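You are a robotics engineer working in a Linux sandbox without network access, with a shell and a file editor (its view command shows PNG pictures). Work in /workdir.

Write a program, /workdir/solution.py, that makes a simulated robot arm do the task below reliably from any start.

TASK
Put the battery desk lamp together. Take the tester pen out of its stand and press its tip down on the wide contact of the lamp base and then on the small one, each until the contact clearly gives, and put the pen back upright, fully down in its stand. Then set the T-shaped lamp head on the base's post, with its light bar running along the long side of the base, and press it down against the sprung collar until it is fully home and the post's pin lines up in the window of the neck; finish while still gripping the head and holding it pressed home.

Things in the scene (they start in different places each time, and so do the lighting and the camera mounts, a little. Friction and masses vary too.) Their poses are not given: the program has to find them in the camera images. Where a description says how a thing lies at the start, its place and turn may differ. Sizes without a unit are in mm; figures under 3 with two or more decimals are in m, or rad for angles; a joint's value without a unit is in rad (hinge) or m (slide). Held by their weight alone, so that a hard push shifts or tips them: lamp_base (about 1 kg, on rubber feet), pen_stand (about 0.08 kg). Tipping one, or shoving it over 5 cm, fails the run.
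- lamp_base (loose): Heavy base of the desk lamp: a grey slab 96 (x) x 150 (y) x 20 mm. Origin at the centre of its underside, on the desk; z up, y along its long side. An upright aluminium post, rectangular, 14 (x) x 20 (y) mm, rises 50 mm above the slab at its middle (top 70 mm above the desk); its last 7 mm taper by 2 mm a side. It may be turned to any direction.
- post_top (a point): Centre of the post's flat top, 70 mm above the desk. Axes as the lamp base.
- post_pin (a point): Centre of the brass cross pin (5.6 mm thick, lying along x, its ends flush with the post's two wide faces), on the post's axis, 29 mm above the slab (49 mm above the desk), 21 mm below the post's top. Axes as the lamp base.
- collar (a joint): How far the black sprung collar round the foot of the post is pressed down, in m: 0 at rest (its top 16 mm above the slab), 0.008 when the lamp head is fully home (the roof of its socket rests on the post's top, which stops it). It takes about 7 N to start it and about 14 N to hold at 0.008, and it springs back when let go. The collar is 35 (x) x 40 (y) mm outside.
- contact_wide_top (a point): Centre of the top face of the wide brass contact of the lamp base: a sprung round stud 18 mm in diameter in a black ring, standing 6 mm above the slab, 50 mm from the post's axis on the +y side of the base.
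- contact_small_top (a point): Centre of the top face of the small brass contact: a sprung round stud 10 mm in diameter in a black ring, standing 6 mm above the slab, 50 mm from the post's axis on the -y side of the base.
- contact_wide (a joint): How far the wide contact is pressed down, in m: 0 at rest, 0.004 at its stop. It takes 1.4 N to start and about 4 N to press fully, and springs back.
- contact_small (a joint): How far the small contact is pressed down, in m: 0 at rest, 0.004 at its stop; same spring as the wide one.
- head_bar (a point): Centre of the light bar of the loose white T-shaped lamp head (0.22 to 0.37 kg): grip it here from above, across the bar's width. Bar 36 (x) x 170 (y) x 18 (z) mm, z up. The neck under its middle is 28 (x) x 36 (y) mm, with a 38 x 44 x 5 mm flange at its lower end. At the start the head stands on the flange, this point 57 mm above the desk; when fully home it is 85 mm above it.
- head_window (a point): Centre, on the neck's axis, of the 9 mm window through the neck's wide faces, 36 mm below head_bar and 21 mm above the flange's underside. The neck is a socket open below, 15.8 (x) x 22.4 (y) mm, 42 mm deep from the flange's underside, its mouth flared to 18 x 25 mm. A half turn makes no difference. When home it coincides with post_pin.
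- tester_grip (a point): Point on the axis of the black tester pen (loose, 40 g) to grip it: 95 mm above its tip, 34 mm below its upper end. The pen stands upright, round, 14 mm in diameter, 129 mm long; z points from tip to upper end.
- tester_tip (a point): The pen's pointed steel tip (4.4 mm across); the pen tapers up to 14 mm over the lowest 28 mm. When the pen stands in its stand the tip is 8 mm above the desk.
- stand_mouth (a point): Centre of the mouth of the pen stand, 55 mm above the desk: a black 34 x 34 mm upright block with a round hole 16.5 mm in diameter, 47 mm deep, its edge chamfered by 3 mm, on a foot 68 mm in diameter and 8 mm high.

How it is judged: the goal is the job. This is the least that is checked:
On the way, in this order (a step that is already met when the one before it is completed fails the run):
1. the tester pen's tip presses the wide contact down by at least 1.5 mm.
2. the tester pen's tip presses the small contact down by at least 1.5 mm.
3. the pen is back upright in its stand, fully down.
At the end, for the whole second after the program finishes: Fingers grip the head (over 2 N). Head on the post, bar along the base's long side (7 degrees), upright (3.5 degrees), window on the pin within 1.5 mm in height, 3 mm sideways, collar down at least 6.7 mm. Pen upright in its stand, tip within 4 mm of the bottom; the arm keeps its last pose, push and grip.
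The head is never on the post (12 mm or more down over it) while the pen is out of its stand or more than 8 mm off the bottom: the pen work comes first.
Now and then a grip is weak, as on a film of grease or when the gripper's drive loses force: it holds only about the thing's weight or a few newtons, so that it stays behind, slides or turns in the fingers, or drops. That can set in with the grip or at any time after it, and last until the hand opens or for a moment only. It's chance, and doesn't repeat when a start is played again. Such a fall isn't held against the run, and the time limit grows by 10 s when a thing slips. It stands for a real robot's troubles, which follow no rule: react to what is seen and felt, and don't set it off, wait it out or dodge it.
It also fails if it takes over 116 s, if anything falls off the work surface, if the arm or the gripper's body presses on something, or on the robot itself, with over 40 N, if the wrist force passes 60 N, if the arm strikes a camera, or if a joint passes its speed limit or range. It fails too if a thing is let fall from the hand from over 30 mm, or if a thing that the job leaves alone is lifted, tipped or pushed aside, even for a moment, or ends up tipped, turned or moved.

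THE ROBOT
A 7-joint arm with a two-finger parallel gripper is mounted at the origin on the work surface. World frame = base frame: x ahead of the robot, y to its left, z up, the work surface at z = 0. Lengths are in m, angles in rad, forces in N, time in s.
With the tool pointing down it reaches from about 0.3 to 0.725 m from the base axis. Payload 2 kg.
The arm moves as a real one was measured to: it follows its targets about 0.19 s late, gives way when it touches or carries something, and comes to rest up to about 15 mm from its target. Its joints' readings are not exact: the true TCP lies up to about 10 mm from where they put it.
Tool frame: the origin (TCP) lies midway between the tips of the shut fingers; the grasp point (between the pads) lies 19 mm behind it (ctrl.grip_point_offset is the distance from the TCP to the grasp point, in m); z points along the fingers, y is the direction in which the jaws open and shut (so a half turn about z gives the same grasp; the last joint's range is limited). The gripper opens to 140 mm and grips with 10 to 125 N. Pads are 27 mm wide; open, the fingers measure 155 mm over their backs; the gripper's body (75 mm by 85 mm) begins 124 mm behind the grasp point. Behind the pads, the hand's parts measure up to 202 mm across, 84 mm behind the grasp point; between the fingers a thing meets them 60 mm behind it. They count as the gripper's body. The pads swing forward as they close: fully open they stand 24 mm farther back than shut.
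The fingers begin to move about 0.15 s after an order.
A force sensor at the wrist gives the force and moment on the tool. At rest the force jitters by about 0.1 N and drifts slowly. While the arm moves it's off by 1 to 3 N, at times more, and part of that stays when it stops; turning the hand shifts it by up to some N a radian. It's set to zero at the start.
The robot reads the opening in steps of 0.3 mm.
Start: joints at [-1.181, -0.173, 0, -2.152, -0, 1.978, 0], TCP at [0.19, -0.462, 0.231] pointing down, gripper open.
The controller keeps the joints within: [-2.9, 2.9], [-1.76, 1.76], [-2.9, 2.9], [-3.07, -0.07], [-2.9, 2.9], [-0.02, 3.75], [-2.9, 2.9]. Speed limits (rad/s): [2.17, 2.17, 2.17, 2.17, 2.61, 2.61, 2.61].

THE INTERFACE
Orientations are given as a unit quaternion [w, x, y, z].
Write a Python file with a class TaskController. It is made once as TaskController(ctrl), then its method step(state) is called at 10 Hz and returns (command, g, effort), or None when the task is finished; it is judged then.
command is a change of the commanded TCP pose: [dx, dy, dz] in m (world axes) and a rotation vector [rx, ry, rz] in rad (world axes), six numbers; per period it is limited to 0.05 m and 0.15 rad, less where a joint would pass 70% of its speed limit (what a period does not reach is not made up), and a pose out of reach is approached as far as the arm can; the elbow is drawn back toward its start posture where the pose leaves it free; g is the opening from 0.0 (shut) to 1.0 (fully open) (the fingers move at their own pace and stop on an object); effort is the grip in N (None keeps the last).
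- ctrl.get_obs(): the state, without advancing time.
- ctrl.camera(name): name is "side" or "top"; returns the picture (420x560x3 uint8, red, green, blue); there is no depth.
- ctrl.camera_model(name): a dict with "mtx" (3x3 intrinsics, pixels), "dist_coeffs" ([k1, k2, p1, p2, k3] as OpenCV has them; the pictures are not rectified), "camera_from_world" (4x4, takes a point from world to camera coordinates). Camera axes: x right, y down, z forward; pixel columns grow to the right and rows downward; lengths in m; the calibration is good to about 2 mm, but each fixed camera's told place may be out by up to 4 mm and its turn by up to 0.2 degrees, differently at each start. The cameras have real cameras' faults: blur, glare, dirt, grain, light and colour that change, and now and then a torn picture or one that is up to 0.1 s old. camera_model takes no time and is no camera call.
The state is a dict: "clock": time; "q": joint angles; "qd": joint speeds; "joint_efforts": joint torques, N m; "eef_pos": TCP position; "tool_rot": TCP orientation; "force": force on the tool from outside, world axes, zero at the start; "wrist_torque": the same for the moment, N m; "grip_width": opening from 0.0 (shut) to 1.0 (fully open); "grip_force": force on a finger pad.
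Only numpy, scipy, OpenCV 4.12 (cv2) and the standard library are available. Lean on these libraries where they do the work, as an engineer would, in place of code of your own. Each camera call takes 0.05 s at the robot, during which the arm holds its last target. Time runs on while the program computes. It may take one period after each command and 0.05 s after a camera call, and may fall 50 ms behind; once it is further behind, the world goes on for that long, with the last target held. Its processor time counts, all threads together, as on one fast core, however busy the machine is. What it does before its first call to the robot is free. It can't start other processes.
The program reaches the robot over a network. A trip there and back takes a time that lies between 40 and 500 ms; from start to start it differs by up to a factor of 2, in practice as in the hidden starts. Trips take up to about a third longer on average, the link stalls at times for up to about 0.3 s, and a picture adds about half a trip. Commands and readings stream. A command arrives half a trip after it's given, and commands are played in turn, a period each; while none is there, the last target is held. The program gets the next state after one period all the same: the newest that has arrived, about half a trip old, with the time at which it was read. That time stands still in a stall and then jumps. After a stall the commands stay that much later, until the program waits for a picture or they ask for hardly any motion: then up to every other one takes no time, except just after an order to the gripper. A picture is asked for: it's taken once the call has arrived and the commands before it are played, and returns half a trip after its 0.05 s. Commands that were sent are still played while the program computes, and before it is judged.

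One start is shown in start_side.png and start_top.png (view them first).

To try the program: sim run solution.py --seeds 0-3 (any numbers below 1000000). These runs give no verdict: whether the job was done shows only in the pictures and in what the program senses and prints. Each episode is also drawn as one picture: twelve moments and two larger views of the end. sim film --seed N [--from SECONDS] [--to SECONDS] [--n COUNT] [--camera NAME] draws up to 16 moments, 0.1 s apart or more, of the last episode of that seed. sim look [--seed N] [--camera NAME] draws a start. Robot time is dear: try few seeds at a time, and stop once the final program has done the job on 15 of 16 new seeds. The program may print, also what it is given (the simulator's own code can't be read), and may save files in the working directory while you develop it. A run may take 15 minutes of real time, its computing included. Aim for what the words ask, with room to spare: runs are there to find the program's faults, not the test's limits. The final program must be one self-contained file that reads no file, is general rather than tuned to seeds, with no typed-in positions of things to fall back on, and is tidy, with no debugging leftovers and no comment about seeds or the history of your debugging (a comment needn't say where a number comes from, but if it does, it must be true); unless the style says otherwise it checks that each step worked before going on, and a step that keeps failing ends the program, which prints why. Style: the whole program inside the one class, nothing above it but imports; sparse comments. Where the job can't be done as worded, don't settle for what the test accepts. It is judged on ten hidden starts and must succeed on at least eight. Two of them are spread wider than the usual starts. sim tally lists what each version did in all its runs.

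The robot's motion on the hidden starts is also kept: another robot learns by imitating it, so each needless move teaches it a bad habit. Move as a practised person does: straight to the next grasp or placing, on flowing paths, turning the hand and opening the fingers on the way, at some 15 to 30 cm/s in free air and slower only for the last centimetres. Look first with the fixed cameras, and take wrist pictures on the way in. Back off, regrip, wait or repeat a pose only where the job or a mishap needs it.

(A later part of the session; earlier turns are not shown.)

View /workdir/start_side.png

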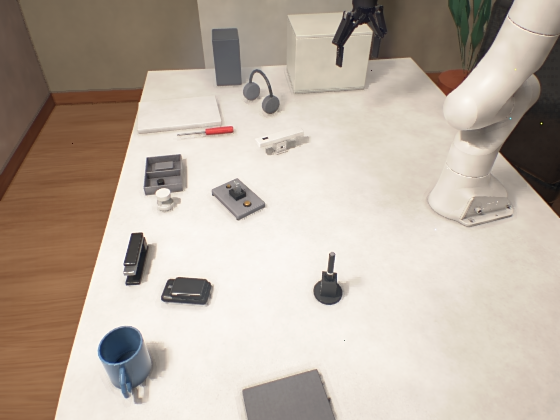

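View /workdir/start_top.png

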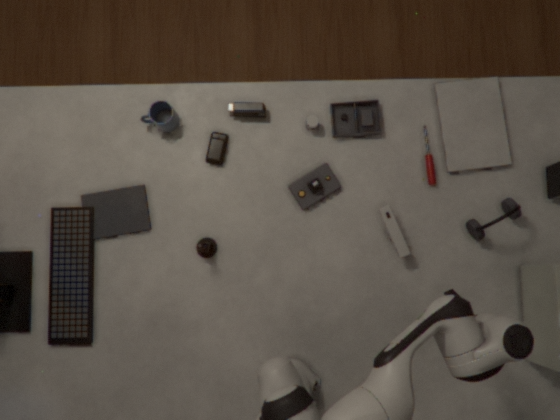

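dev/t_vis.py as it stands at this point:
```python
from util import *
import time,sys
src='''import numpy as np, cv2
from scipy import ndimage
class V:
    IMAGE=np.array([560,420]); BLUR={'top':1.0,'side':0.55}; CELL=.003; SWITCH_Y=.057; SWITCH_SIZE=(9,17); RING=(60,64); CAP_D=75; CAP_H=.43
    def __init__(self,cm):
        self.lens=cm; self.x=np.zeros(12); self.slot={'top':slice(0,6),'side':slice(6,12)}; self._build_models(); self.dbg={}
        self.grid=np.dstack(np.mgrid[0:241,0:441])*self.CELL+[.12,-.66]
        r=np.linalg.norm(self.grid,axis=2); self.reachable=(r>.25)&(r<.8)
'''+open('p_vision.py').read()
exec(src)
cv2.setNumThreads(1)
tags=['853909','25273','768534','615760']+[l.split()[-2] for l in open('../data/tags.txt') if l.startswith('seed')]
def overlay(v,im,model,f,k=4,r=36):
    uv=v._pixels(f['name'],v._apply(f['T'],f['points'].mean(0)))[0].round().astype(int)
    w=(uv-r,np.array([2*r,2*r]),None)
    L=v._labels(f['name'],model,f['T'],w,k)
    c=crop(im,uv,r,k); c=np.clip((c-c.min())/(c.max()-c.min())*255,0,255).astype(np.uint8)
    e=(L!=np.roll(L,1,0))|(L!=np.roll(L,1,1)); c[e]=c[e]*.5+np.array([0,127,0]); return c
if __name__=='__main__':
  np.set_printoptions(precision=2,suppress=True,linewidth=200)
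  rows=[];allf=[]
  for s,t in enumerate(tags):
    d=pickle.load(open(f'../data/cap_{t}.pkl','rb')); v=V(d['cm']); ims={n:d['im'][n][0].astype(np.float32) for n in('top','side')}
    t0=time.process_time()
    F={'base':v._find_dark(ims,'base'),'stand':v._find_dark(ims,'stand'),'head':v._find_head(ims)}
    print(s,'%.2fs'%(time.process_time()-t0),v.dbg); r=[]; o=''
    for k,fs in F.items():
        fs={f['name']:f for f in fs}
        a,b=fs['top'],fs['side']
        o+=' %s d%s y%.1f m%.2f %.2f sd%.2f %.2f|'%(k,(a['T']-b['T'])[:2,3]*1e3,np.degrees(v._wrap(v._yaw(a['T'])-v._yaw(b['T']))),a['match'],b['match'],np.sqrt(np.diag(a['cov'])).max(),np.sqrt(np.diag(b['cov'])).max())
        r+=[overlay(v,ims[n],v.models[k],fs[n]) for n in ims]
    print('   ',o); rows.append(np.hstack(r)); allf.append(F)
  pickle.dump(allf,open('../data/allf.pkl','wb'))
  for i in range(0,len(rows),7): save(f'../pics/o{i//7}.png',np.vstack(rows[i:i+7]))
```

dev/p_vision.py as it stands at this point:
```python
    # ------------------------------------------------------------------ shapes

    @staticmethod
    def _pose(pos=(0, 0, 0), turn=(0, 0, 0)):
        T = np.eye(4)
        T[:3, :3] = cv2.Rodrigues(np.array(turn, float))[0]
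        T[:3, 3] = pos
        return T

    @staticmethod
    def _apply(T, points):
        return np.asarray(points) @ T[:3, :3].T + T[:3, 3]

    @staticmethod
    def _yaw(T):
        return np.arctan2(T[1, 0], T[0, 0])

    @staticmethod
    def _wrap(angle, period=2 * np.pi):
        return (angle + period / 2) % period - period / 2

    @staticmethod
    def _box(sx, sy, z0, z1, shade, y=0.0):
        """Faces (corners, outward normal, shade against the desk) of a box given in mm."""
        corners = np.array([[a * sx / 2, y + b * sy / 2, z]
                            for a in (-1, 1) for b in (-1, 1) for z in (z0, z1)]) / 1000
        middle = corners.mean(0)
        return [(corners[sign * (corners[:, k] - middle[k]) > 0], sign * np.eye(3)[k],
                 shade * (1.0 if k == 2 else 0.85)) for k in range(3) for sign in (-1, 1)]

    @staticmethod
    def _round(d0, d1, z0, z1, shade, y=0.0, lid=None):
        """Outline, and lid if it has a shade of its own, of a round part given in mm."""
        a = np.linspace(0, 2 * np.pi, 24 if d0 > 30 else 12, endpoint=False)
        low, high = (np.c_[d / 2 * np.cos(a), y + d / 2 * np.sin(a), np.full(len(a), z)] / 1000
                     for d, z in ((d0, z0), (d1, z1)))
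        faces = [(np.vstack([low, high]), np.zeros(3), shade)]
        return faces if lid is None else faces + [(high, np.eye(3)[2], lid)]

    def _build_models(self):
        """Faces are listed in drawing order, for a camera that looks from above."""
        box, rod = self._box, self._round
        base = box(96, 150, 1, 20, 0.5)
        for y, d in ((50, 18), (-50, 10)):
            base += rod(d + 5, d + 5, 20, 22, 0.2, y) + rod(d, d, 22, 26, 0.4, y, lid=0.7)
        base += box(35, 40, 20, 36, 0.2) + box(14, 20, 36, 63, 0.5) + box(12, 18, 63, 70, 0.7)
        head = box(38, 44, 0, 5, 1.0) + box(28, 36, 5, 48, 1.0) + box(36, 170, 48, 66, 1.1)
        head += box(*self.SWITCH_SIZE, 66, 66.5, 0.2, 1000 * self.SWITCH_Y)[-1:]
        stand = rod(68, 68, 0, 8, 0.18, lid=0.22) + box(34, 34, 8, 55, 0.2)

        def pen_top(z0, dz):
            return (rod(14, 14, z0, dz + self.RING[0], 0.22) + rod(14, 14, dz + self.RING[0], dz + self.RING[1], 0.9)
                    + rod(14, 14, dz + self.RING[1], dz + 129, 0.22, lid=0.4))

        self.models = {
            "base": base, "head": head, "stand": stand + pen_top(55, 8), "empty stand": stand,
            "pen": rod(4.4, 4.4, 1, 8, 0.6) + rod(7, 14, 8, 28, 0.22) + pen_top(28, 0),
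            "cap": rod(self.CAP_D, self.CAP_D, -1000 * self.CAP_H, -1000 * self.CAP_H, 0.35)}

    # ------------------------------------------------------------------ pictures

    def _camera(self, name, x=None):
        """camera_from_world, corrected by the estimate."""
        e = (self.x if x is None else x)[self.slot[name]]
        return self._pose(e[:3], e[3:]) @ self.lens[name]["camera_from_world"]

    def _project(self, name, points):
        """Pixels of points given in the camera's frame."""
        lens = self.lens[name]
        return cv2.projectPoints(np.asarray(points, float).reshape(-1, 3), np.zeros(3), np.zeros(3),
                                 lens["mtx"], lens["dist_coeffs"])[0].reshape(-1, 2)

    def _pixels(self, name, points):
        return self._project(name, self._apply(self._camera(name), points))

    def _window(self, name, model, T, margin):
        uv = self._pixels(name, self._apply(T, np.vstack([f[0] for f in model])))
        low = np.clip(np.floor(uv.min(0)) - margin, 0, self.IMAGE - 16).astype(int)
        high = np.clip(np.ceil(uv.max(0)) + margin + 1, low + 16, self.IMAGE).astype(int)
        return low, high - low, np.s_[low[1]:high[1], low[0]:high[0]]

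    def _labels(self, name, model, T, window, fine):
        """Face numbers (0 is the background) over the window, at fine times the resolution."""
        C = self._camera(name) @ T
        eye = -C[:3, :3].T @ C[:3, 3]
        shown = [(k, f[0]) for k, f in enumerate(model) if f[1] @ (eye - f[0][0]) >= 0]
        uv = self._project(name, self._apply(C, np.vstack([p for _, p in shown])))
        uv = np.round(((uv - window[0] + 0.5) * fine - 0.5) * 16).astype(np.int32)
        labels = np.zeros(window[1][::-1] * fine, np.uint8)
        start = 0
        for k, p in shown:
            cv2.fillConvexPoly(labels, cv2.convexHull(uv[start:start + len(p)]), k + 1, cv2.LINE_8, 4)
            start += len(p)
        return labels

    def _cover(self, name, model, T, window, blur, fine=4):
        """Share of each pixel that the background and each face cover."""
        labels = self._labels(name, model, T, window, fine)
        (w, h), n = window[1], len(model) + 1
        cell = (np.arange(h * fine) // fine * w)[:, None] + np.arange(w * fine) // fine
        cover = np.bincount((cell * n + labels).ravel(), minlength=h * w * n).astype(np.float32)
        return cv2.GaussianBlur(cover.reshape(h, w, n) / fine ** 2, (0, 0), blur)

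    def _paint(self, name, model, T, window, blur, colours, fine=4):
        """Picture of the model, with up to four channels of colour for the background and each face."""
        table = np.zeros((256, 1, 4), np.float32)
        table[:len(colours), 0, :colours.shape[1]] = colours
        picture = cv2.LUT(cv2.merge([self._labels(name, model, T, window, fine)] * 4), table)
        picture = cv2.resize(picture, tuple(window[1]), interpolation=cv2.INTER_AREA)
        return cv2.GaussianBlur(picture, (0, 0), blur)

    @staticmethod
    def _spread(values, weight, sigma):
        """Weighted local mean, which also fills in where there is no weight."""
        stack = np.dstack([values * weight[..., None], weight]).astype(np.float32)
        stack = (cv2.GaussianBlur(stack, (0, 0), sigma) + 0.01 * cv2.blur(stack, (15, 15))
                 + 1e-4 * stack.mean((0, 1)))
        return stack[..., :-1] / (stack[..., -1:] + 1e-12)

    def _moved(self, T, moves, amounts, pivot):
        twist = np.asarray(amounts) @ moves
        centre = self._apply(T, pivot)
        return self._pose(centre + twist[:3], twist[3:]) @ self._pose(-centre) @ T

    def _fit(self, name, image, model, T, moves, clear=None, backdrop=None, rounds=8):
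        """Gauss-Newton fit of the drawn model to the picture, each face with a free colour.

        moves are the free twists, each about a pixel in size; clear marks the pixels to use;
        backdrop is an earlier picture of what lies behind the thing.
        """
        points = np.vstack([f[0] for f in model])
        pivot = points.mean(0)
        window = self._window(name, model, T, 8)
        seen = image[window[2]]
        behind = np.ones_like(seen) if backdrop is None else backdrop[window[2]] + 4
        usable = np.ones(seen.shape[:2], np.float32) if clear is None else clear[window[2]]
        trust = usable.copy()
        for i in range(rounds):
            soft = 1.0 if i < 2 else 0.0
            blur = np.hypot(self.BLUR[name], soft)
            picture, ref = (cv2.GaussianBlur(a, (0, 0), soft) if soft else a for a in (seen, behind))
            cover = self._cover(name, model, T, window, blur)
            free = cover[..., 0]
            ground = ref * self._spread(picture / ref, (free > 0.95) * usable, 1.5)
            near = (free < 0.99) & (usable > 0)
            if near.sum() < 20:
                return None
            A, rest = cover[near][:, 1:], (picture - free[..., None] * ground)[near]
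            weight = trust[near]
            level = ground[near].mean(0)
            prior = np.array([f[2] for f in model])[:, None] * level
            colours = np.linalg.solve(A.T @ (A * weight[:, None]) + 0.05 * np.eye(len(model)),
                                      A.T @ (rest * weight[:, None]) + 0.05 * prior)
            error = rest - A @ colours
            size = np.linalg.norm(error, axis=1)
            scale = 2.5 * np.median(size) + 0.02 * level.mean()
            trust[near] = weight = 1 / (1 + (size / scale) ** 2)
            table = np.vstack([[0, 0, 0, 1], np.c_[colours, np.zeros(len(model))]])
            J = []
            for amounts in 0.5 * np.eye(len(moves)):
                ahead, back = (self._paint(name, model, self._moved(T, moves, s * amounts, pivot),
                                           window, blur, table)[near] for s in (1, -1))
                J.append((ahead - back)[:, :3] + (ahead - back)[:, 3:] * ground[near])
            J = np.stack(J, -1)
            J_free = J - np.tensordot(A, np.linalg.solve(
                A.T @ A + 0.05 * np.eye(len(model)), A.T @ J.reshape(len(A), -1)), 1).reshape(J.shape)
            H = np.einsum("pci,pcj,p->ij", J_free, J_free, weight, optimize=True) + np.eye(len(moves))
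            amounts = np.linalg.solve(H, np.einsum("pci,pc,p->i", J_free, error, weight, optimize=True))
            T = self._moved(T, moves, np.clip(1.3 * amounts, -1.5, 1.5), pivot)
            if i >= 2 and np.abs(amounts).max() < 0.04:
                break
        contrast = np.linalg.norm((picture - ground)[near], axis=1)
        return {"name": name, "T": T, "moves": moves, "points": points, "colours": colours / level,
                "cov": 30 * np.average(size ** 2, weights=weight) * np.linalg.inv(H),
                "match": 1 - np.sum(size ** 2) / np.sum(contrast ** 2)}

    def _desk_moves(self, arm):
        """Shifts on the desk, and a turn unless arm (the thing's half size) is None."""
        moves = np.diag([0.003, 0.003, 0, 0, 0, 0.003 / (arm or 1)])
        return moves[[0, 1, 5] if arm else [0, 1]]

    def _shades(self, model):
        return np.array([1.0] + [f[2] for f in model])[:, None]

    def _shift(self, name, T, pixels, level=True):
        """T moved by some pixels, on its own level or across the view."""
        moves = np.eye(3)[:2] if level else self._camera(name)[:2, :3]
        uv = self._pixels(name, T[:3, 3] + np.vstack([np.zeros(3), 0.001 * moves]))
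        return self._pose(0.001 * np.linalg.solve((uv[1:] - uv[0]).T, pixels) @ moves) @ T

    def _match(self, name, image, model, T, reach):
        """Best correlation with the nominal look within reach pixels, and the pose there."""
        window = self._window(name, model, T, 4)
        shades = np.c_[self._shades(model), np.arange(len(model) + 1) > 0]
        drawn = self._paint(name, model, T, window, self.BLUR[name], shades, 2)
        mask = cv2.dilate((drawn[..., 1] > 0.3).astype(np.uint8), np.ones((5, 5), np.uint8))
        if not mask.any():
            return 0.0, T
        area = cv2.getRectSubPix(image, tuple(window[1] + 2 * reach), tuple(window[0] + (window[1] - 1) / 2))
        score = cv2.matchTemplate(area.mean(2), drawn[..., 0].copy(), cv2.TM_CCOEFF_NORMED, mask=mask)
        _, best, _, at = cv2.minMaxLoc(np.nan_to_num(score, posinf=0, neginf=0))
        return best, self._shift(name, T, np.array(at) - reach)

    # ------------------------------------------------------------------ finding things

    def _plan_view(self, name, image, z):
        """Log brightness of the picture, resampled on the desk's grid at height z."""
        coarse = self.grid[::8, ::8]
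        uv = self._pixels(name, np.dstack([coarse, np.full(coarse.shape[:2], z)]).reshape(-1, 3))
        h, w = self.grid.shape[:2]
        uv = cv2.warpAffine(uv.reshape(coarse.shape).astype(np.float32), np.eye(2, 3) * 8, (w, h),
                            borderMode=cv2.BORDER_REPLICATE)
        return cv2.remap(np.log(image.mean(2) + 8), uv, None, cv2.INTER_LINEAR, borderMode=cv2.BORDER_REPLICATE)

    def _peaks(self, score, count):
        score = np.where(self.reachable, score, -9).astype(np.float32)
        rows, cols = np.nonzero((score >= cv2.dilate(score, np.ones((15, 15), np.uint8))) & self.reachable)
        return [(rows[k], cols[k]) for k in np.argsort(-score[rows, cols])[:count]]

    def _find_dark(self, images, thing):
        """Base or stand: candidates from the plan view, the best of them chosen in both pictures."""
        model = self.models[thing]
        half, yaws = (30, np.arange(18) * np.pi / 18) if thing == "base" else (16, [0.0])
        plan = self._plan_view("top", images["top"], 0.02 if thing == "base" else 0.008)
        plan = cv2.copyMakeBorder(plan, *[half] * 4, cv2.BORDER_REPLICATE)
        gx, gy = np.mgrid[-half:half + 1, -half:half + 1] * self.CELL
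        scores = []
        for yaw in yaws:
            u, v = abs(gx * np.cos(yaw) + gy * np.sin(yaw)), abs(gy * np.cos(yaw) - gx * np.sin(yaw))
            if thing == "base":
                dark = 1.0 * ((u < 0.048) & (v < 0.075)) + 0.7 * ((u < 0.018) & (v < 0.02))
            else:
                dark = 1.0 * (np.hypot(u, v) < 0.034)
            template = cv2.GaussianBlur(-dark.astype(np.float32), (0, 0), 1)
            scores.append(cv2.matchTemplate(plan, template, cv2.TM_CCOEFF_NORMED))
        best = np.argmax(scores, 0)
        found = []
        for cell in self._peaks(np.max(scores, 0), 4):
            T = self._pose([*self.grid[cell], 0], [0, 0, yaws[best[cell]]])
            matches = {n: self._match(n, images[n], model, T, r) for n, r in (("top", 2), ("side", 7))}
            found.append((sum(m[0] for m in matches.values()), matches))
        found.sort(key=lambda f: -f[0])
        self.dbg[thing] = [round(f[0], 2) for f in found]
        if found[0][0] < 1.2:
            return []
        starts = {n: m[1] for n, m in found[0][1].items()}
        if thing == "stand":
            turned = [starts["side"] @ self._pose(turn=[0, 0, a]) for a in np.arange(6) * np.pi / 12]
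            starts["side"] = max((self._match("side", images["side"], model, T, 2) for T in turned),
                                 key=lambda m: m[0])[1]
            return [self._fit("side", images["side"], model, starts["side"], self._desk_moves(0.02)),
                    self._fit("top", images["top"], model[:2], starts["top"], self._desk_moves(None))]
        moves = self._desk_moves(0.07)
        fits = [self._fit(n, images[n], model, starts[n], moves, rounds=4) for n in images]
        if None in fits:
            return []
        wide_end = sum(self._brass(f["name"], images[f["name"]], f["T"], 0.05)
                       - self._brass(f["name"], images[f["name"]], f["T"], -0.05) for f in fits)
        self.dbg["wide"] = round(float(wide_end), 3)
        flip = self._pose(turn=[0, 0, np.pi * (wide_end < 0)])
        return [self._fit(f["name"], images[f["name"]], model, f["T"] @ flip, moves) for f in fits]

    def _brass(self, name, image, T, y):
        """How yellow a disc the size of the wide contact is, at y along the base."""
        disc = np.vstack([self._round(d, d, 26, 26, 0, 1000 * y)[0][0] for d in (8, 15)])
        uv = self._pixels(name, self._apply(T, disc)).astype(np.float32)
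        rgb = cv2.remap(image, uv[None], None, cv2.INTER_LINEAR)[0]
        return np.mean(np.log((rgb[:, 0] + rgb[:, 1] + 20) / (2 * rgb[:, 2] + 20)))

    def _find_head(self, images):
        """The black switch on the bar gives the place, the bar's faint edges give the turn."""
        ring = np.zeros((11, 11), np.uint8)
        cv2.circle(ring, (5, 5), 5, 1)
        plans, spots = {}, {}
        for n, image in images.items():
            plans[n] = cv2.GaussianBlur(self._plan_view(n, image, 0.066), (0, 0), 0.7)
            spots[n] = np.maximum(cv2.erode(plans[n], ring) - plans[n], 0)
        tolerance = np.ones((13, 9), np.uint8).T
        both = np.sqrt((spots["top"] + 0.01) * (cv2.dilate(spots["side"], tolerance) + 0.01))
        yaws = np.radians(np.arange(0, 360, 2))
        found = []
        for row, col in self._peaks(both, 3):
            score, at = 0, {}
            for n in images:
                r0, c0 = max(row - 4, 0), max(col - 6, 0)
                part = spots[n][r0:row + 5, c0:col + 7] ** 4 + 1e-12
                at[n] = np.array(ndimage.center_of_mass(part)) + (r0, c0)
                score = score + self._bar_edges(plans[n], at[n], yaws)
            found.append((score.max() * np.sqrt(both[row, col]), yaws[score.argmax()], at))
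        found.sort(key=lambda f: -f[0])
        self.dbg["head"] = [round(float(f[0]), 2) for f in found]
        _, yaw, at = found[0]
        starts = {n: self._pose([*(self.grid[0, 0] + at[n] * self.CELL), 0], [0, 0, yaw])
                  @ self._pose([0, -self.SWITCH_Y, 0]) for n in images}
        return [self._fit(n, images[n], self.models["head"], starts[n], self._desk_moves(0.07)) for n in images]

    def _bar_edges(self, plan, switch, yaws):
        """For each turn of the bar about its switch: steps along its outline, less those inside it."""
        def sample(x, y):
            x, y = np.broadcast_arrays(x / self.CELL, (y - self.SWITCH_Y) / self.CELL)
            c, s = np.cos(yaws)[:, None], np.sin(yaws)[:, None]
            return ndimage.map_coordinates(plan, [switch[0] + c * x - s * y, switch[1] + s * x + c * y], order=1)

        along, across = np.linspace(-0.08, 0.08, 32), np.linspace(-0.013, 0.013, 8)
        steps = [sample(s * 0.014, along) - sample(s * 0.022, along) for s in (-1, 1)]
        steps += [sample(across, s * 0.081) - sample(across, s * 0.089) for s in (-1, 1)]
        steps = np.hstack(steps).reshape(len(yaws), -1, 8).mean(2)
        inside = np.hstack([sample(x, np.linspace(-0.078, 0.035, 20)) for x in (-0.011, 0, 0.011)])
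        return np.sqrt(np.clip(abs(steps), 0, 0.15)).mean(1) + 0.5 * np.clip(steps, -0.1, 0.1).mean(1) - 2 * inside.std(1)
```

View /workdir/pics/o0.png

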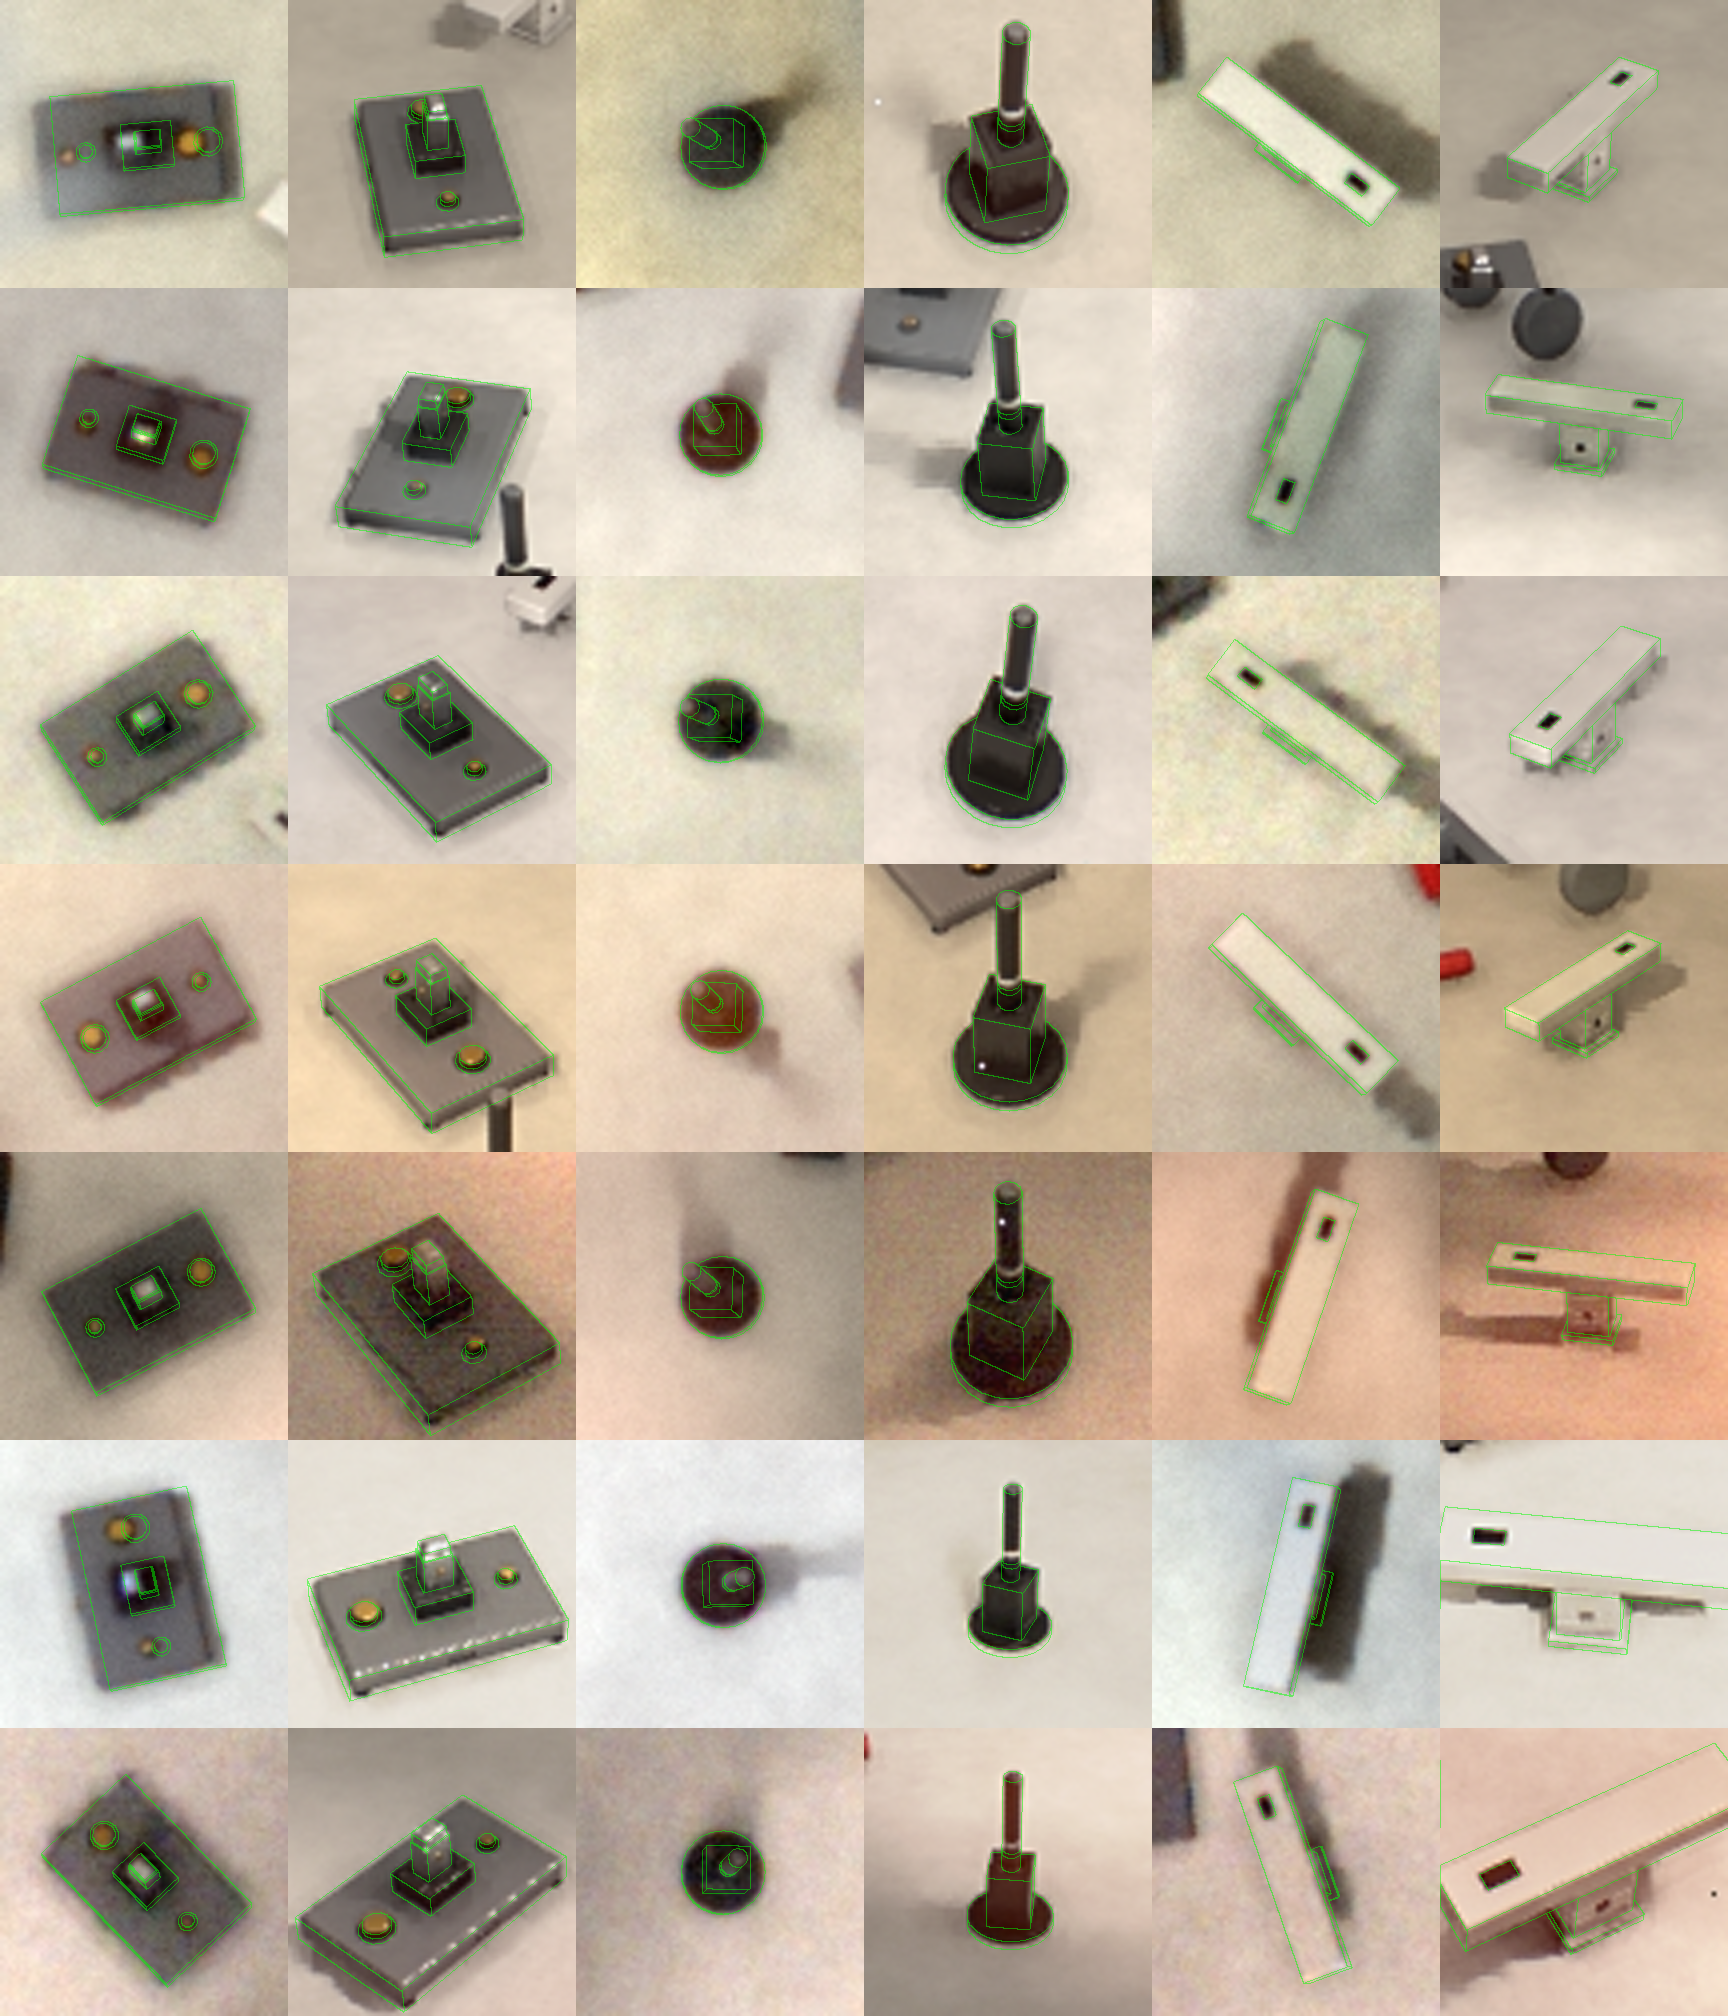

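```bash
cd /workdir/dev; python3 - <<'E'
s=open('p_vision.py').read()
def rep(a,b,n=1):
    global s
    assert s.count(a)>=1,a
    s=s.replace(a,b)
rep('''def _box(sx, sy, z0, z1, shade, y=0.0):
        """Faces (corners, outward normal, shade against the desk) of a box given in mm."""''','''def _box(sx, sy, z0, z1, shade, y=0.0):
        """Faces (corners, outward normal, shade) of a box given in mm, with one shade or one per axis."""''')
rep("shade * (1.0 if k == 2 else 0.85)) for","np.broadcast_to(shade, 3)[k]) for")
a=s.index('        """Faces are listed in'); b=s.index('    # ------------------------------------------------------------------ pictures')
s=s[:a]+'''        """Faces are listed in drawing order for a camera above. Those of one shade share a colour."""
        box, rod = self._box, self._round
        D = self.D
        fittings = []
        for y, d in ((50, 18), (-50, 10)):
            fittings += rod(d + D['ring'], d + D['ring'], 20, 21.5, 0.3, y) + rod(d, d, 21.5, 26, 0.3, y, lid=0.9 + d / 1000)
        fittings += box(35, 40, 20, 36, 0.22) + box(14, 20, 36, 63, 0.45) + box(12, 18, 63, 70, 0.7)
        head = (box(38, 44, 0, 5, (0.8, 0.81, 0.95)) + box(28, 36, 5, 48, (0.8, 0.81, 0.95))
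                + box(36, 170, 48, 66, (0.9, 0.91, 1.1)) + box(D['sw'], D['sl'], 66, 66 + D['sh'], 0.2, 1000 * self.SWITCH_Y))
        stand = rod(68, 68, 0, 8, 0.2) + box(34, 34, 8, 55, 0.2)
        pen = rod(14, 14, 47, D['r0'], 0.21) + rod(14, 14, D['r0'], D['r1'], 0.9) + rod(14, 14, D['r1'], D['pt'], 0.25, lid=0.4)
        self.models = {
            "base": box(96, 150, D['z0'], D['z1'], 0.5) + fittings,
            "fittings": [(p, n, 2 * shade) for p, n, shade in fittings],
            "head": head,
            "stand": stand + [(p + [0, 0, 0.008], n, shade) for p, n, shade in pen],
            "foot": stand[:1],
            "pen": rod(4.4, 4.4, 1, 8, 0.6) + rod(7, 14, 8, 28, 0.21) + rod(14, 14, 28, 47, 0.21) + pen,
            "cap": rod(self.CAP_D, self.CAP_D, -1000 * self.CAP_H, -1000 * self.CAP_H, 0.35)}

    @staticmethod
    def _shades(model):
        return sorted({f[2] for f in model})

'''+s[b:]
rep('''    def _shades(self, model):
        return np.array([1.0] + [f[2] for f in model])[:, None]

''','')
rep('"""Face numbers (0','"""Shade numbers (0')
rep("shown = [(k, f[0]) for k, f in enumerate(model) if","shades = self._shades(model)\n        shown = [(shades.index(f[2]), f[0]) for f in model if")
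rep("window[1], len(model) + 1","window[1], len(self._shades(model)) + 1")
rep("        pivot = points.mean(0)\n","        pivot, shades = points.mean(0), np.array(self._shades(model))\n        ridge = 0.05 * np.eye(len(shades))\n")
rep("            prior = np.array([f[2] for f in model])[:, None] * level\n","")
rep("0.05 * np.eye(len(model))","ridge")
rep("0.05 * prior","ridge @ np.outer(shades, level)")
rep("np.zeros(len(model))","np.zeros(len(shades))")
rep("shades = np.c_[self._shades(model), np.arange(len(model) + 1) > 0]","shades = np.array([(1, 0)] + [(s, 1) for s in self._shades(model)])")
rep("area.mean(2)","area[..., 0].copy()")
a=s.index('    def _find_dark'); b=s.index('    def _brass')
s=s[:a]+'''    def _candidates(self, image, z, size, darkness, yaws):
        """The poses at which a dark outline best matches the top camera's plan view."""
        half = round(size / self.CELL)
        plan = cv2.copyMakeBorder(self._plan_view("top", image, z), *[half] * 4, cv2.BORDER_REPLICATE)
        gx, gy = np.mgrid[-half:half + 1, -half:half + 1] * self.CELL
        scores = []
        for yaw in yaws:
            dark = darkness(abs(gx * np.cos(yaw) + gy * np.sin(yaw)), abs(gy * np.cos(yaw) - gx * np.sin(yaw)))
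            template = cv2.GaussianBlur(-dark.astype(np.float32), (0, 0), 1)
            scores.append(cv2.matchTemplate(plan, template, cv2.TM_CCOEFF_NORMED))
        scores = np.array(scores)
        return [self._pose([*self.grid[r, c], 0], [0, 0, yaws[scores[:, r, c].argmax()]])
                for r, c in self._peaks(scores.max(0), 4)]

    def _best_turn(self, name, image, model, T, degrees, reach):
        return max((self._match(name, image, model, T @ self._pose(turn=[0, 0, a]), reach)
                    for a in np.radians(degrees)), key=lambda m: m[0])

    def _find_stand(self, images):
        models = {"top": self.models["foot"], "side": self.models["stand"]}
        found = [{n: self._match(n, images[n], models[n], T, reach) for n, reach in (("top", 1), ("side", 8))}
                 for T in self._candidates(images["top"], 0.008, 0.048, lambda u, v: np.hypot(u, v) < 0.034, [0])]
        self.dbg['stand'] = sorted(round(f["top"][0] + 2 * f["side"][0], 2) for f in found)[::-1][:2]
        best = max(found, key=lambda f: f["top"][0] + 2 * f["side"][0])
        _, T = self._best_turn("side", images["side"], models["side"], best["side"][1], range(0, 90, 15), 2)
        return [self._fit("top", images["top"], models["top"], best["top"][1], self._desk_moves(None)),
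                self._fit("side", images["side"], models["side"], T, self._desk_moves(0.02))]

    def _find_base(self, images):
        """Shadows blur the slab's outline from above, so there only the fittings on it are used."""
        def darkness(u, v):
            return ((u < 0.048) & (v < 0.075)) + 0.7 * ((u < 0.018) & (v < 0.02))

        models = {"top": self.models["fittings"], "side": self.models["base"]}
        found = []
        for T in self._candidates(images["top"], 0.02, 0.09, darkness, np.radians(range(0, 180, 10))):
            top, T = self._best_turn("top", images["top"], models["top"], T, (-7, 0, 7, 173, 180, 187), 7)
            side, T_side = self._match("side", images["side"], models["side"], T, 8)
            found.append((top + side, {"top": T, "side": T_side}))
        self.dbg['base'] = sorted(round(f[0], 2) for f in found)[::-1][:2]
        starts = max(found, key=lambda f: f[0])[1]
        moves = self._desk_moves(0.06)
        rough = [self._fit(n, images[n], models[n], starts[n], moves, rounds=3) for n in images]
        if None in rough:
            return rough
        wide_end = sum(self._brass(f["name"], images[f["name"]], f["T"], 0.05)
                       - self._brass(f["name"], images[f["name"]], f["T"], -0.05) for f in rough)
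        self.dbg["wide"] = round(float(wide_end), 3)
        flip = self._pose(turn=[0, 0, np.pi * (wide_end < 0)])
        return [self._fit(n, images[n], models[n], f["T"] @ flip, moves) for n, f in zip(images, rough)]

'''+s[b:]
rep('''"cov": 30''','''"cost": np.mean(size ** 2) * near.sum() / level.mean() ** 2, "cov": 30''')
open('p_vision.py','w').write(s)
s=open('t_vis.py').read()
rep("v._find_dark(ims,'base')","v._find_base(ims)");rep("v._find_dark(ims,'stand')","v._find_stand(ims)")
rep("    def __init__","    D=dict(ring=4,sw=9,sl=17,sh=1,r0=64,r1=68,pt=129,z0=3,z1=20)\n    def __init__")
open('t_vis.py','w').write(s)
E
OMP_NUM_THREADS=1 python3 t_vis.py >/tmp/o.txt; cat > t_dim.py <<'E'
from t_vis import *
allf=pickle.load(open('../data/allf.pkl','rb'))
DD=[pickle.load(open(f'../data/cap_{t}.pkl','rb')) for t in tags]
def cost(thing,cam,mod):
    c=[]
    for d,F in list(zip(DD,allf))[::2]:
        v=V(d['cm']); f=[f for f in F[thing] if f['name']==cam][0]
        c.append(np.log(1-v._fit(cam,d['im'][cam][0].astype(np.float32),v.models[mod],f['T'],f['moves'],rounds=5)['match']))
    return round(float(np.mean(c)),3)
for key,vals,args in [('ring',(0,2,4,6,8),('base','top','fittings')),('ring',(0,2,4,6,8),('base','side','base')),('z0',(0,2,3,4,6),('base','side','base')),('z1',(17,18,19,20),('base','side','base')),('sw',(7,8,9,10,11),('head','side','head')),('sl',(14,16,18,20),('head','side','head')),('sh',(.1,1,2,3),('head','side','head')),('r0',(60,62,64,66),('stand','side','stand')),('r1',(66,68,70,72),('stand','side','stand')),('pt',(125,127,129,131),('stand','side','stand'))]:
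    o=V.D[key]; r=[]
    for x in vals: V.D[key]=x; r.append((x,cost(*args)))
    V.D[key]=o; print(key,args,r)
for cam in('top','side'):
    r=[]
    for x in (.053,.055,.057,.059,.061): V.SWITCH_Y=x; r.append((x,cost('head',cam,'head')))
    V.SWITCH_Y=.057; print(cam,r)
for cam,a in(('top',('stand','top','foot')),('top',('head','top','head')),('side',('stand','side','stand'))):
    o=V.BLUR[cam]; r=[]
    for x in (.3,.45,.6,.8,1,1.2): V.BLUR[cam]=x; r.append((x,cost(*a)))
    V.BLUR[cam]=o; print(cam,r)
E
OMP_NUM_THREADS=1 python3 t_dim.py; cat /tmp/o.txt
```

```text
ring ('base', 'top', 'fittings') [(0, -1.884), (2, -2.052), (4, -2.206), (6, -2.234), (8, -2.21)]
ring ('base', 'side', 'base') [(0, -2.767), (2, -2.767), (4, -2.769), (6, -2.764), (8, -2.758)]
z0 ('base', 'side', 'base') [(0, -2.738), (2, -2.763), (3, -2.769), (4, -2.77), (6, -2.755)]
z1 ('base', 'side', 'base') [(17, -2.857), (18, -2.841), (19, -2.814), (20, -2.769)]
sw ('head', 'side', 'head') [(7, -2.066), (8, -2.094), (9, -2.095), (10, -2.067), (11, -1.997)]
sl ('head', 'side', 'head') [(14, -1.96), (16, -2.049), (18, -2.113), (20, -2.1)]
sh ('head', 'side', 'head') [(0.1, -2.107), (1, -2.095), (2, -2.095), (3, -2.059)]
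r0 ('stand', 'side', 'stand') [(60, -3.293), (62, -3.315), (64, -3.35), (66, -3.362)]
r1 ('stand', 'side', 'stand') [(66, -3.311), (68, -3.35), (70, -3.377), (72, -3.387)]
pt ('stand', 'side', 'stand') [(125, -3.363), (127, -3.363), (129, -3.35), (131, -3.335)]
top [(0.053, -3.01), (0.055, -3.082), (0.057, -3.048), (0.059, -2.972), (0.061, -2.794)]
side [(0.053, -1.901), (0.055, -2.073), (0.057, -2.095), (0.059, -1.949), (0.061, -1.735)]
top [(0.3, -3.234), (0.45, -3.439), (0.6, -3.761), (0.8, -3.972), (1, -4.081), (1.2, -4.103)]
top [(0.3, -2.74), (0.45, -2.913), (0.6, -3.11), (0.8, -3.174), (1, -3.048), (1.2, -2.839)]
side [(0.3, -3.193), (0.45, -3.298), (0.6, -3.339), (0.8, -3.275), (1, -3.155), (1.2, -3.027)]
0 0.74s {'base': [1.57, 1.04], 'wide': 0.443, 'stand': [2.65, 1.87], 'head': [0.64, -0.03, -0.05]}
     base d[ 3.94 -3.97] y-1.2 m0.83 0.95 sd0.51 0.23| stand d[ 5.84 -0.29] y-17.9 m0.98 0.97 sd0.23 0.42| head d[ 3.89 -2.72] y-0.6 m0.98 0.84 sd0.15 0.25|
1 0.59s {'base': [1.65, 1.06], 'wide': 0.718, 'stand': [2.72, 2.03], 'head': [0.38, 0.08, 0.02]}
     base d[-4.69  5.71] y1.3 m0.84 0.96 sd0.44 0.21| stand d[-3.25  7.89] y-75.9 m0.99 0.97 sd0.16 0.26| head d[-2.4   8.61] y1.0 m0.89 0.82 sd0.25 0.42|
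2 0.70s {'base': [1.78, 1.05], 'wide': 0.22, 'stand': [2.75, 1.92], 'head': [0.46, -0.05, -0.06]}
     base d[ 0.5  -8.47] y0.1 m0.87 0.97 sd0.50 0.21| stand d[-0.26 -5.01] y-64.5 m0.98 0.98 sd0.19 0.30| head d[-0.51 -4.99] y-0.8 m0.95 0.81 sd0.23 0.36|
3 0.84s {'base': [1.65, 1.16], 'wide': 0.494, 'stand': [2.6, 1.29], 'head': [0.62, -0.02, -0.03]}
     base d[ 2.23 -3.02] y0.2 m0.92 0.96 sd0.33 0.20| stand d[ 0.41 -3.  ] y-71.4 m0.98 0.97 sd0.19 0.35| head d[2.67 1.29] y-0.3 m0.93 0.86 sd0.18 0.27|
4 0.83s {'base': [1.69, 1.03], 'wide': 0.628, 'stand': [2.66, 1.88], 'head': [0.48, 0.01, -0.02]}
     base d[ -5.32 -10.29] y-0.5 m0.90 0.97 sd0.47 0.19| stand d[-3.01 -4.12] y-48.3 m0.98 0.96 sd0.19 0.53| head d[-8.03 -6.1 ] y-0.2 m0.94 0.84 sd0.22 0.35|
5 0.70s {'base': [1.68, 1.02], 'wide': 0.556, 'stand': [2.74, 1.79], 'head': [0.36, 0.01, -0.03]}
     base d[-2.39 -1.76] y-0.3 m0.90 0.95 sd0.40 0.23| stand d[-2.28  1.09] y-60.8 m0.99 0.96 sd0.13 0.43| head d[-0.73 -0.42] y1.4 m0.98 0.86 sd0.22 0.16|
6 0.92s {'base': [1.57, 0.93], 'wide': 0.594, 'stand': [2.67, 1.68], 'head': [0.44, -0.03, -0.13]}
     base d[-1.91 -4.82] y0.3 m0.89 0.93 sd0.59 0.26| stand d[ 0.24 -4.3 ] y-79.0 m0.99 0.96 sd0.16 0.52| head d[-2.55 -5.54] y0.3 m0.93 0.89 sd0.22 0.08|
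7 0.99s {'base': [1.71, 1.09], 'wide': 0.407, 'stand': [2.56, 1.9], 'head': [0.43, -0.05, -0.11]}
     base d[-0.97 -4.04] y-0.2 m0.91 0.96 sd0.38 0.23| stand d[-2.15 -2.17] y-28.3 m0.98 0.97 sd0.17 0.53| head d[-0.53 -1.05] y0.8 m0.97 0.79 sd0.27 0.36|
8 0.91s {'base': [1.37, 1.07], 'wide': 0.482, 'stand': [2.75, 1.79], 'head': [0.28, 0.01, -0.05]}
     base d[-0.84 -8.07] y1.4 m0.90 0.88 sd0.45 0.34| stand d[2.32 4.82] y-5.1 m0.98 0.97 sd0.16 0.34| head d[1.44 3.19] y0.3 m0.66 0.83 sd0.47 0.17|
9 0.67s {'base': [1.57, 1.08], 'wide': 0.36, 'stand': [2.79, 1.72], 'head': [0.51, -0.0, -0.07]}
     base d[  0.22 -11.11] y-0.4 m0.92 0.91 sd0.49 0.29| stand d[-0.39 -9.1 ] y-57.0 m0.99 0.96 sd0.14 0.48| head d[ 4.1  -3.45] y0.2 m0.97 0.96 sd0.23 0.09|
10 0.65s {'base': [1.6, 1.08], 'wide': 0.482, 'stand': [2.69, 1.96], 'head': [0.43, -0.01, -0.02]}
     base d[-0.92 -9.32] y0.7 m0.77 0.94 sd0.39 0.29| stand d[ 2.39 -4.88] y-24.0 m0.98 0.98 sd0.19 0.39| head d[ 1.51 -2.8 ] y2.0 m0.98 0.88 sd0.24 0.34|
11 0.84s {'base': [1.6, 1.04], 'wide': 0.24, 'stand': [2.72, 1.89], 'head': [0.26, 0.07, 0.05]}
     base d[-11.68  -2.5 ] y0.3 m0.90 0.96 sd0.38 0.27| stand d[-8.33  2.38] y-54.6 m0.99 0.97 sd0.13 0.43| head d[-10.56  -0.08] y-2.2 m0.65 0.77 sd0.55 0.29|
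12 0.94s {'base': [1.32, 1.09], 'wide': 0.323, 'stand': [2.47, 1.94], 'head': [0.48, -0.08, -0.2]}
     base d[  0.79 -17.12] y-0.4 m0.91 0.72 sd0.43 0.64| stand d[ 0.42 -0.5 ] y-72.6 m0.98 0.89 sd0.16 0.62| head d[-4.83  4.6 ] y-2.3 m0.99 0.86 sd0.19 0.34|
13 0.76s {'base': [1.66, 1.09], 'wide': 0.359, 'stand': [2.77, 1.82], 'head': [0.41, -0.05, -0.15]}
     base d[ 5.53 -0.56] y-0.4 m0.82 0.95 sd0.51 0.17| stand d[5.89 0.72] y-22.6 m0.99 0.98 sd0.18 0.30| head d[7.19 5.36] y1.9 m0.97 0.87 sd0.22 0.34|
14 0.79s {'base': [1.69, 0.57], 'wide': 0.432, 'stand': [2.78, 1.98], 'head': [0.43, -0.05, -0.08]}
     base d[-2.15 -2.41] y-0.2 m0.91 0.92 sd0.29 0.40| stand d[-4.13  5.22] y2.7 m0.98 0.96 sd0.16 0.37| head d[-6.97  2.73] y-2.0 m0.97 0.96 sd0.26 0.14|
15 0.83s {'base': [1.57, 1.12], 'wide': 0.238, 'stand': [2.74, 2.02], 'head': [0.46, -0.1, -0.13]}
     base d[  2.25 -12.57] y-0.0 m0.82 0.92 sd0.44 0.30| stand d[1.17 2.17] y-59.3 m0.98 0.96 sd0.22 0.52| head d[ 1.67 -0.47] y-0.4 m0.97 0.89 sd0.24 0.11|
16 0.73s {'base': [1.38, 1.3], 'wide': 0.341, 'stand': [2.61, 1.93], 'head': [0.52, 0.09, -0.16]}
     base d[ -6.81 -16.24] y-0.7 m0.90 0.73 sd0.44 0.67| stand d[-3.99 -1.81] y-14.7 m0.99 0.95 sd0.17 0.42| head d[-7.48  1.14] y0.7 m0.98 0.90 sd0.22 0.31|
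17 0.69s {'base': [1.72, 1.03], 'wide': 0.512, 'stand': [2.78, 1.93], 'head': [0.33, -0.05, -0.15]}
     base d[-6.92  7.64] y-0.2 m0.86 0.97 sd0.51 0.22| stand d[-3.11 13.37] y-3.2 m0.94 0.98 sd0.35 0.37| head d[-6.3   8.73] y0.5 m0.97 0.82 sd0.19 0.33|
18 0.79s {'base': [1.71, 0.97], 'wide': 0.297, 'stand': [2.81, 1.79], 'head': [0.5, 0.08, -0.03]}
     base d[ -1.85 -10.44] y-0.1 m0.95 0.97 sd0.33 0.22| stand d[-0.19 -4.  ] y4.8 m0.99 0.95 sd0.14 0.74| head d[ 0.2  -4.19] y1.1 m0.94 0.87 sd0.22 0.08|
19 0.82s {'base': [1.52, 1.02], 'wide': 0.521, 'stand': [2.77, 1.99], 'head': [0.48, 0.08, -0.14]}
     base d[-4.56 -8.8 ] y0.9 m0.90 0.84 sd0.48 0.44| stand d[-2.39  6.37] y-15.1 m0.98 0.97 sd0.20 0.42| head d[-3.34  4.79] y-0.4 m0.97 0.82 sd0.17 0.14|
20 0.84s {'base': [1.66, 1.0], 'wide': 0.668, 'stand': [2.69, 1.86], 'head': [0.52, -0.14, -0.17]}
     base d[-6.13 -4.31] y0.4 m0.92 0.94 sd0.49 0.26| stand d[-4.13  0.8 ] y-22.7 m0.98 0.96 sd0.18 0.45| head d[-3.96 -3.01] y1.3 m0.91 0.86 sd0.30 0.12|
21 0.72s {'base': [1.71, 1.09], 'wide': 0.411, 'stand': [2.72, 1.87], 'head': [0.41, 0.03, -0.07]}
     base d[ 8.87 -1.2 ] y0.6 m0.82 0.96 sd0.40 0.23| stand d[6.25 3.11] y-19.8 m0.99 0.96 sd0.18 0.76| head d[6.52 6.04] y0.6 m0.98 0.91 sd0.17 0.16|
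22 0.77s {'base': [1.7, 1.15], 'wide': 0.418, 'stand': [2.76, 1.91], 'head': [0.51, -0.0, -0.11]}
     base d[ 3.07 -3.44] y-0.1 m0.91 0.96 sd0.31 0.23| stand d[-0.26  0.97] y2.5 m0.98 0.97 sd0.18 0.40| head d[ 1.87 -1.1 ] y-1.2 m0.92 0.94 sd0.26 0.10|
23 0.81s {'base': [1.53, 1.07], 'wide': 0.507, 'stand': [2.68, 1.97], 'head': [0.54, -0.02, -0.14]}
     base d[ 2.82 -6.  ] y-0.4 m0.89 0.88 sd0.42 0.29| stand d[ 1.68 -0.48] y-67.4 m0.98 0.97 sd0.18 0.33| head d[-0.4  -2.69] y0.1 m0.93 0.85 sd0.23 0.25|
24 0.78s {'base': [1.61, 1.11], 'wide': 0.787, 'stand': [2.72, 1.7], 'head': [0.45, -0.03, -0.09]}
     base d[-5.91 10.61] y-0.4 m0.81 0.97 sd0.43 0.20| stand d[-6.12  8.66] y-36.9 m0.97 0.98 sd0.25 0.44| head d[-4.41 18.  ] y-0.3 m0.98 0.91 sd0.23 0.36|
25 0.88s {'base': [1.57, 1.03], 'wide': 0.542, 'stand': [2.76, 1.91], 'head': [0.48, -0.02, -0.15]}
     base d[-0.45 -5.84] y1.1 m0.89 0.87 sd0.35 0.56| stand d[-3.43 -3.46] y-3.7 m0.98 0.97 sd0.18 0.35| head d[-0.71 -0.22] y1.2 m0.88 0.88 sd0.28 0.27|
26 0.86s {'base': [1.59, 1.04], 'wide': 0.542, 'stand': [2.71, 1.94], 'head': [0.48, -0.05, -0.13]}
     base d[-8.39 -3.97] y-1.1 m0.86 0.95 sd0.43 0.27| stand d[-9.54  0.11] y-53.7 m0.98 0.96 sd0.17 1.19| head d[-7.66 -1.5 ] y-1.0 m0.90 0.78 sd0.23 0.21|
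27 0.73s {'base': [1.67, 1.08], 'wide': 0.658, 'stand': [2.67, 1.86], 'head': [0.5, 0.03, -0.1]}
     base d[ 10.33 -14.56] y1.0 m0.92 0.94 sd0.35 0.36| stand d[ 5.19 -7.53] y-68.8 m0.98 0.97 sd0.19 0.29| head d[ 5.8  -7.29] y-0.3 m0.97 0.86 sd0.22 0.22|
```

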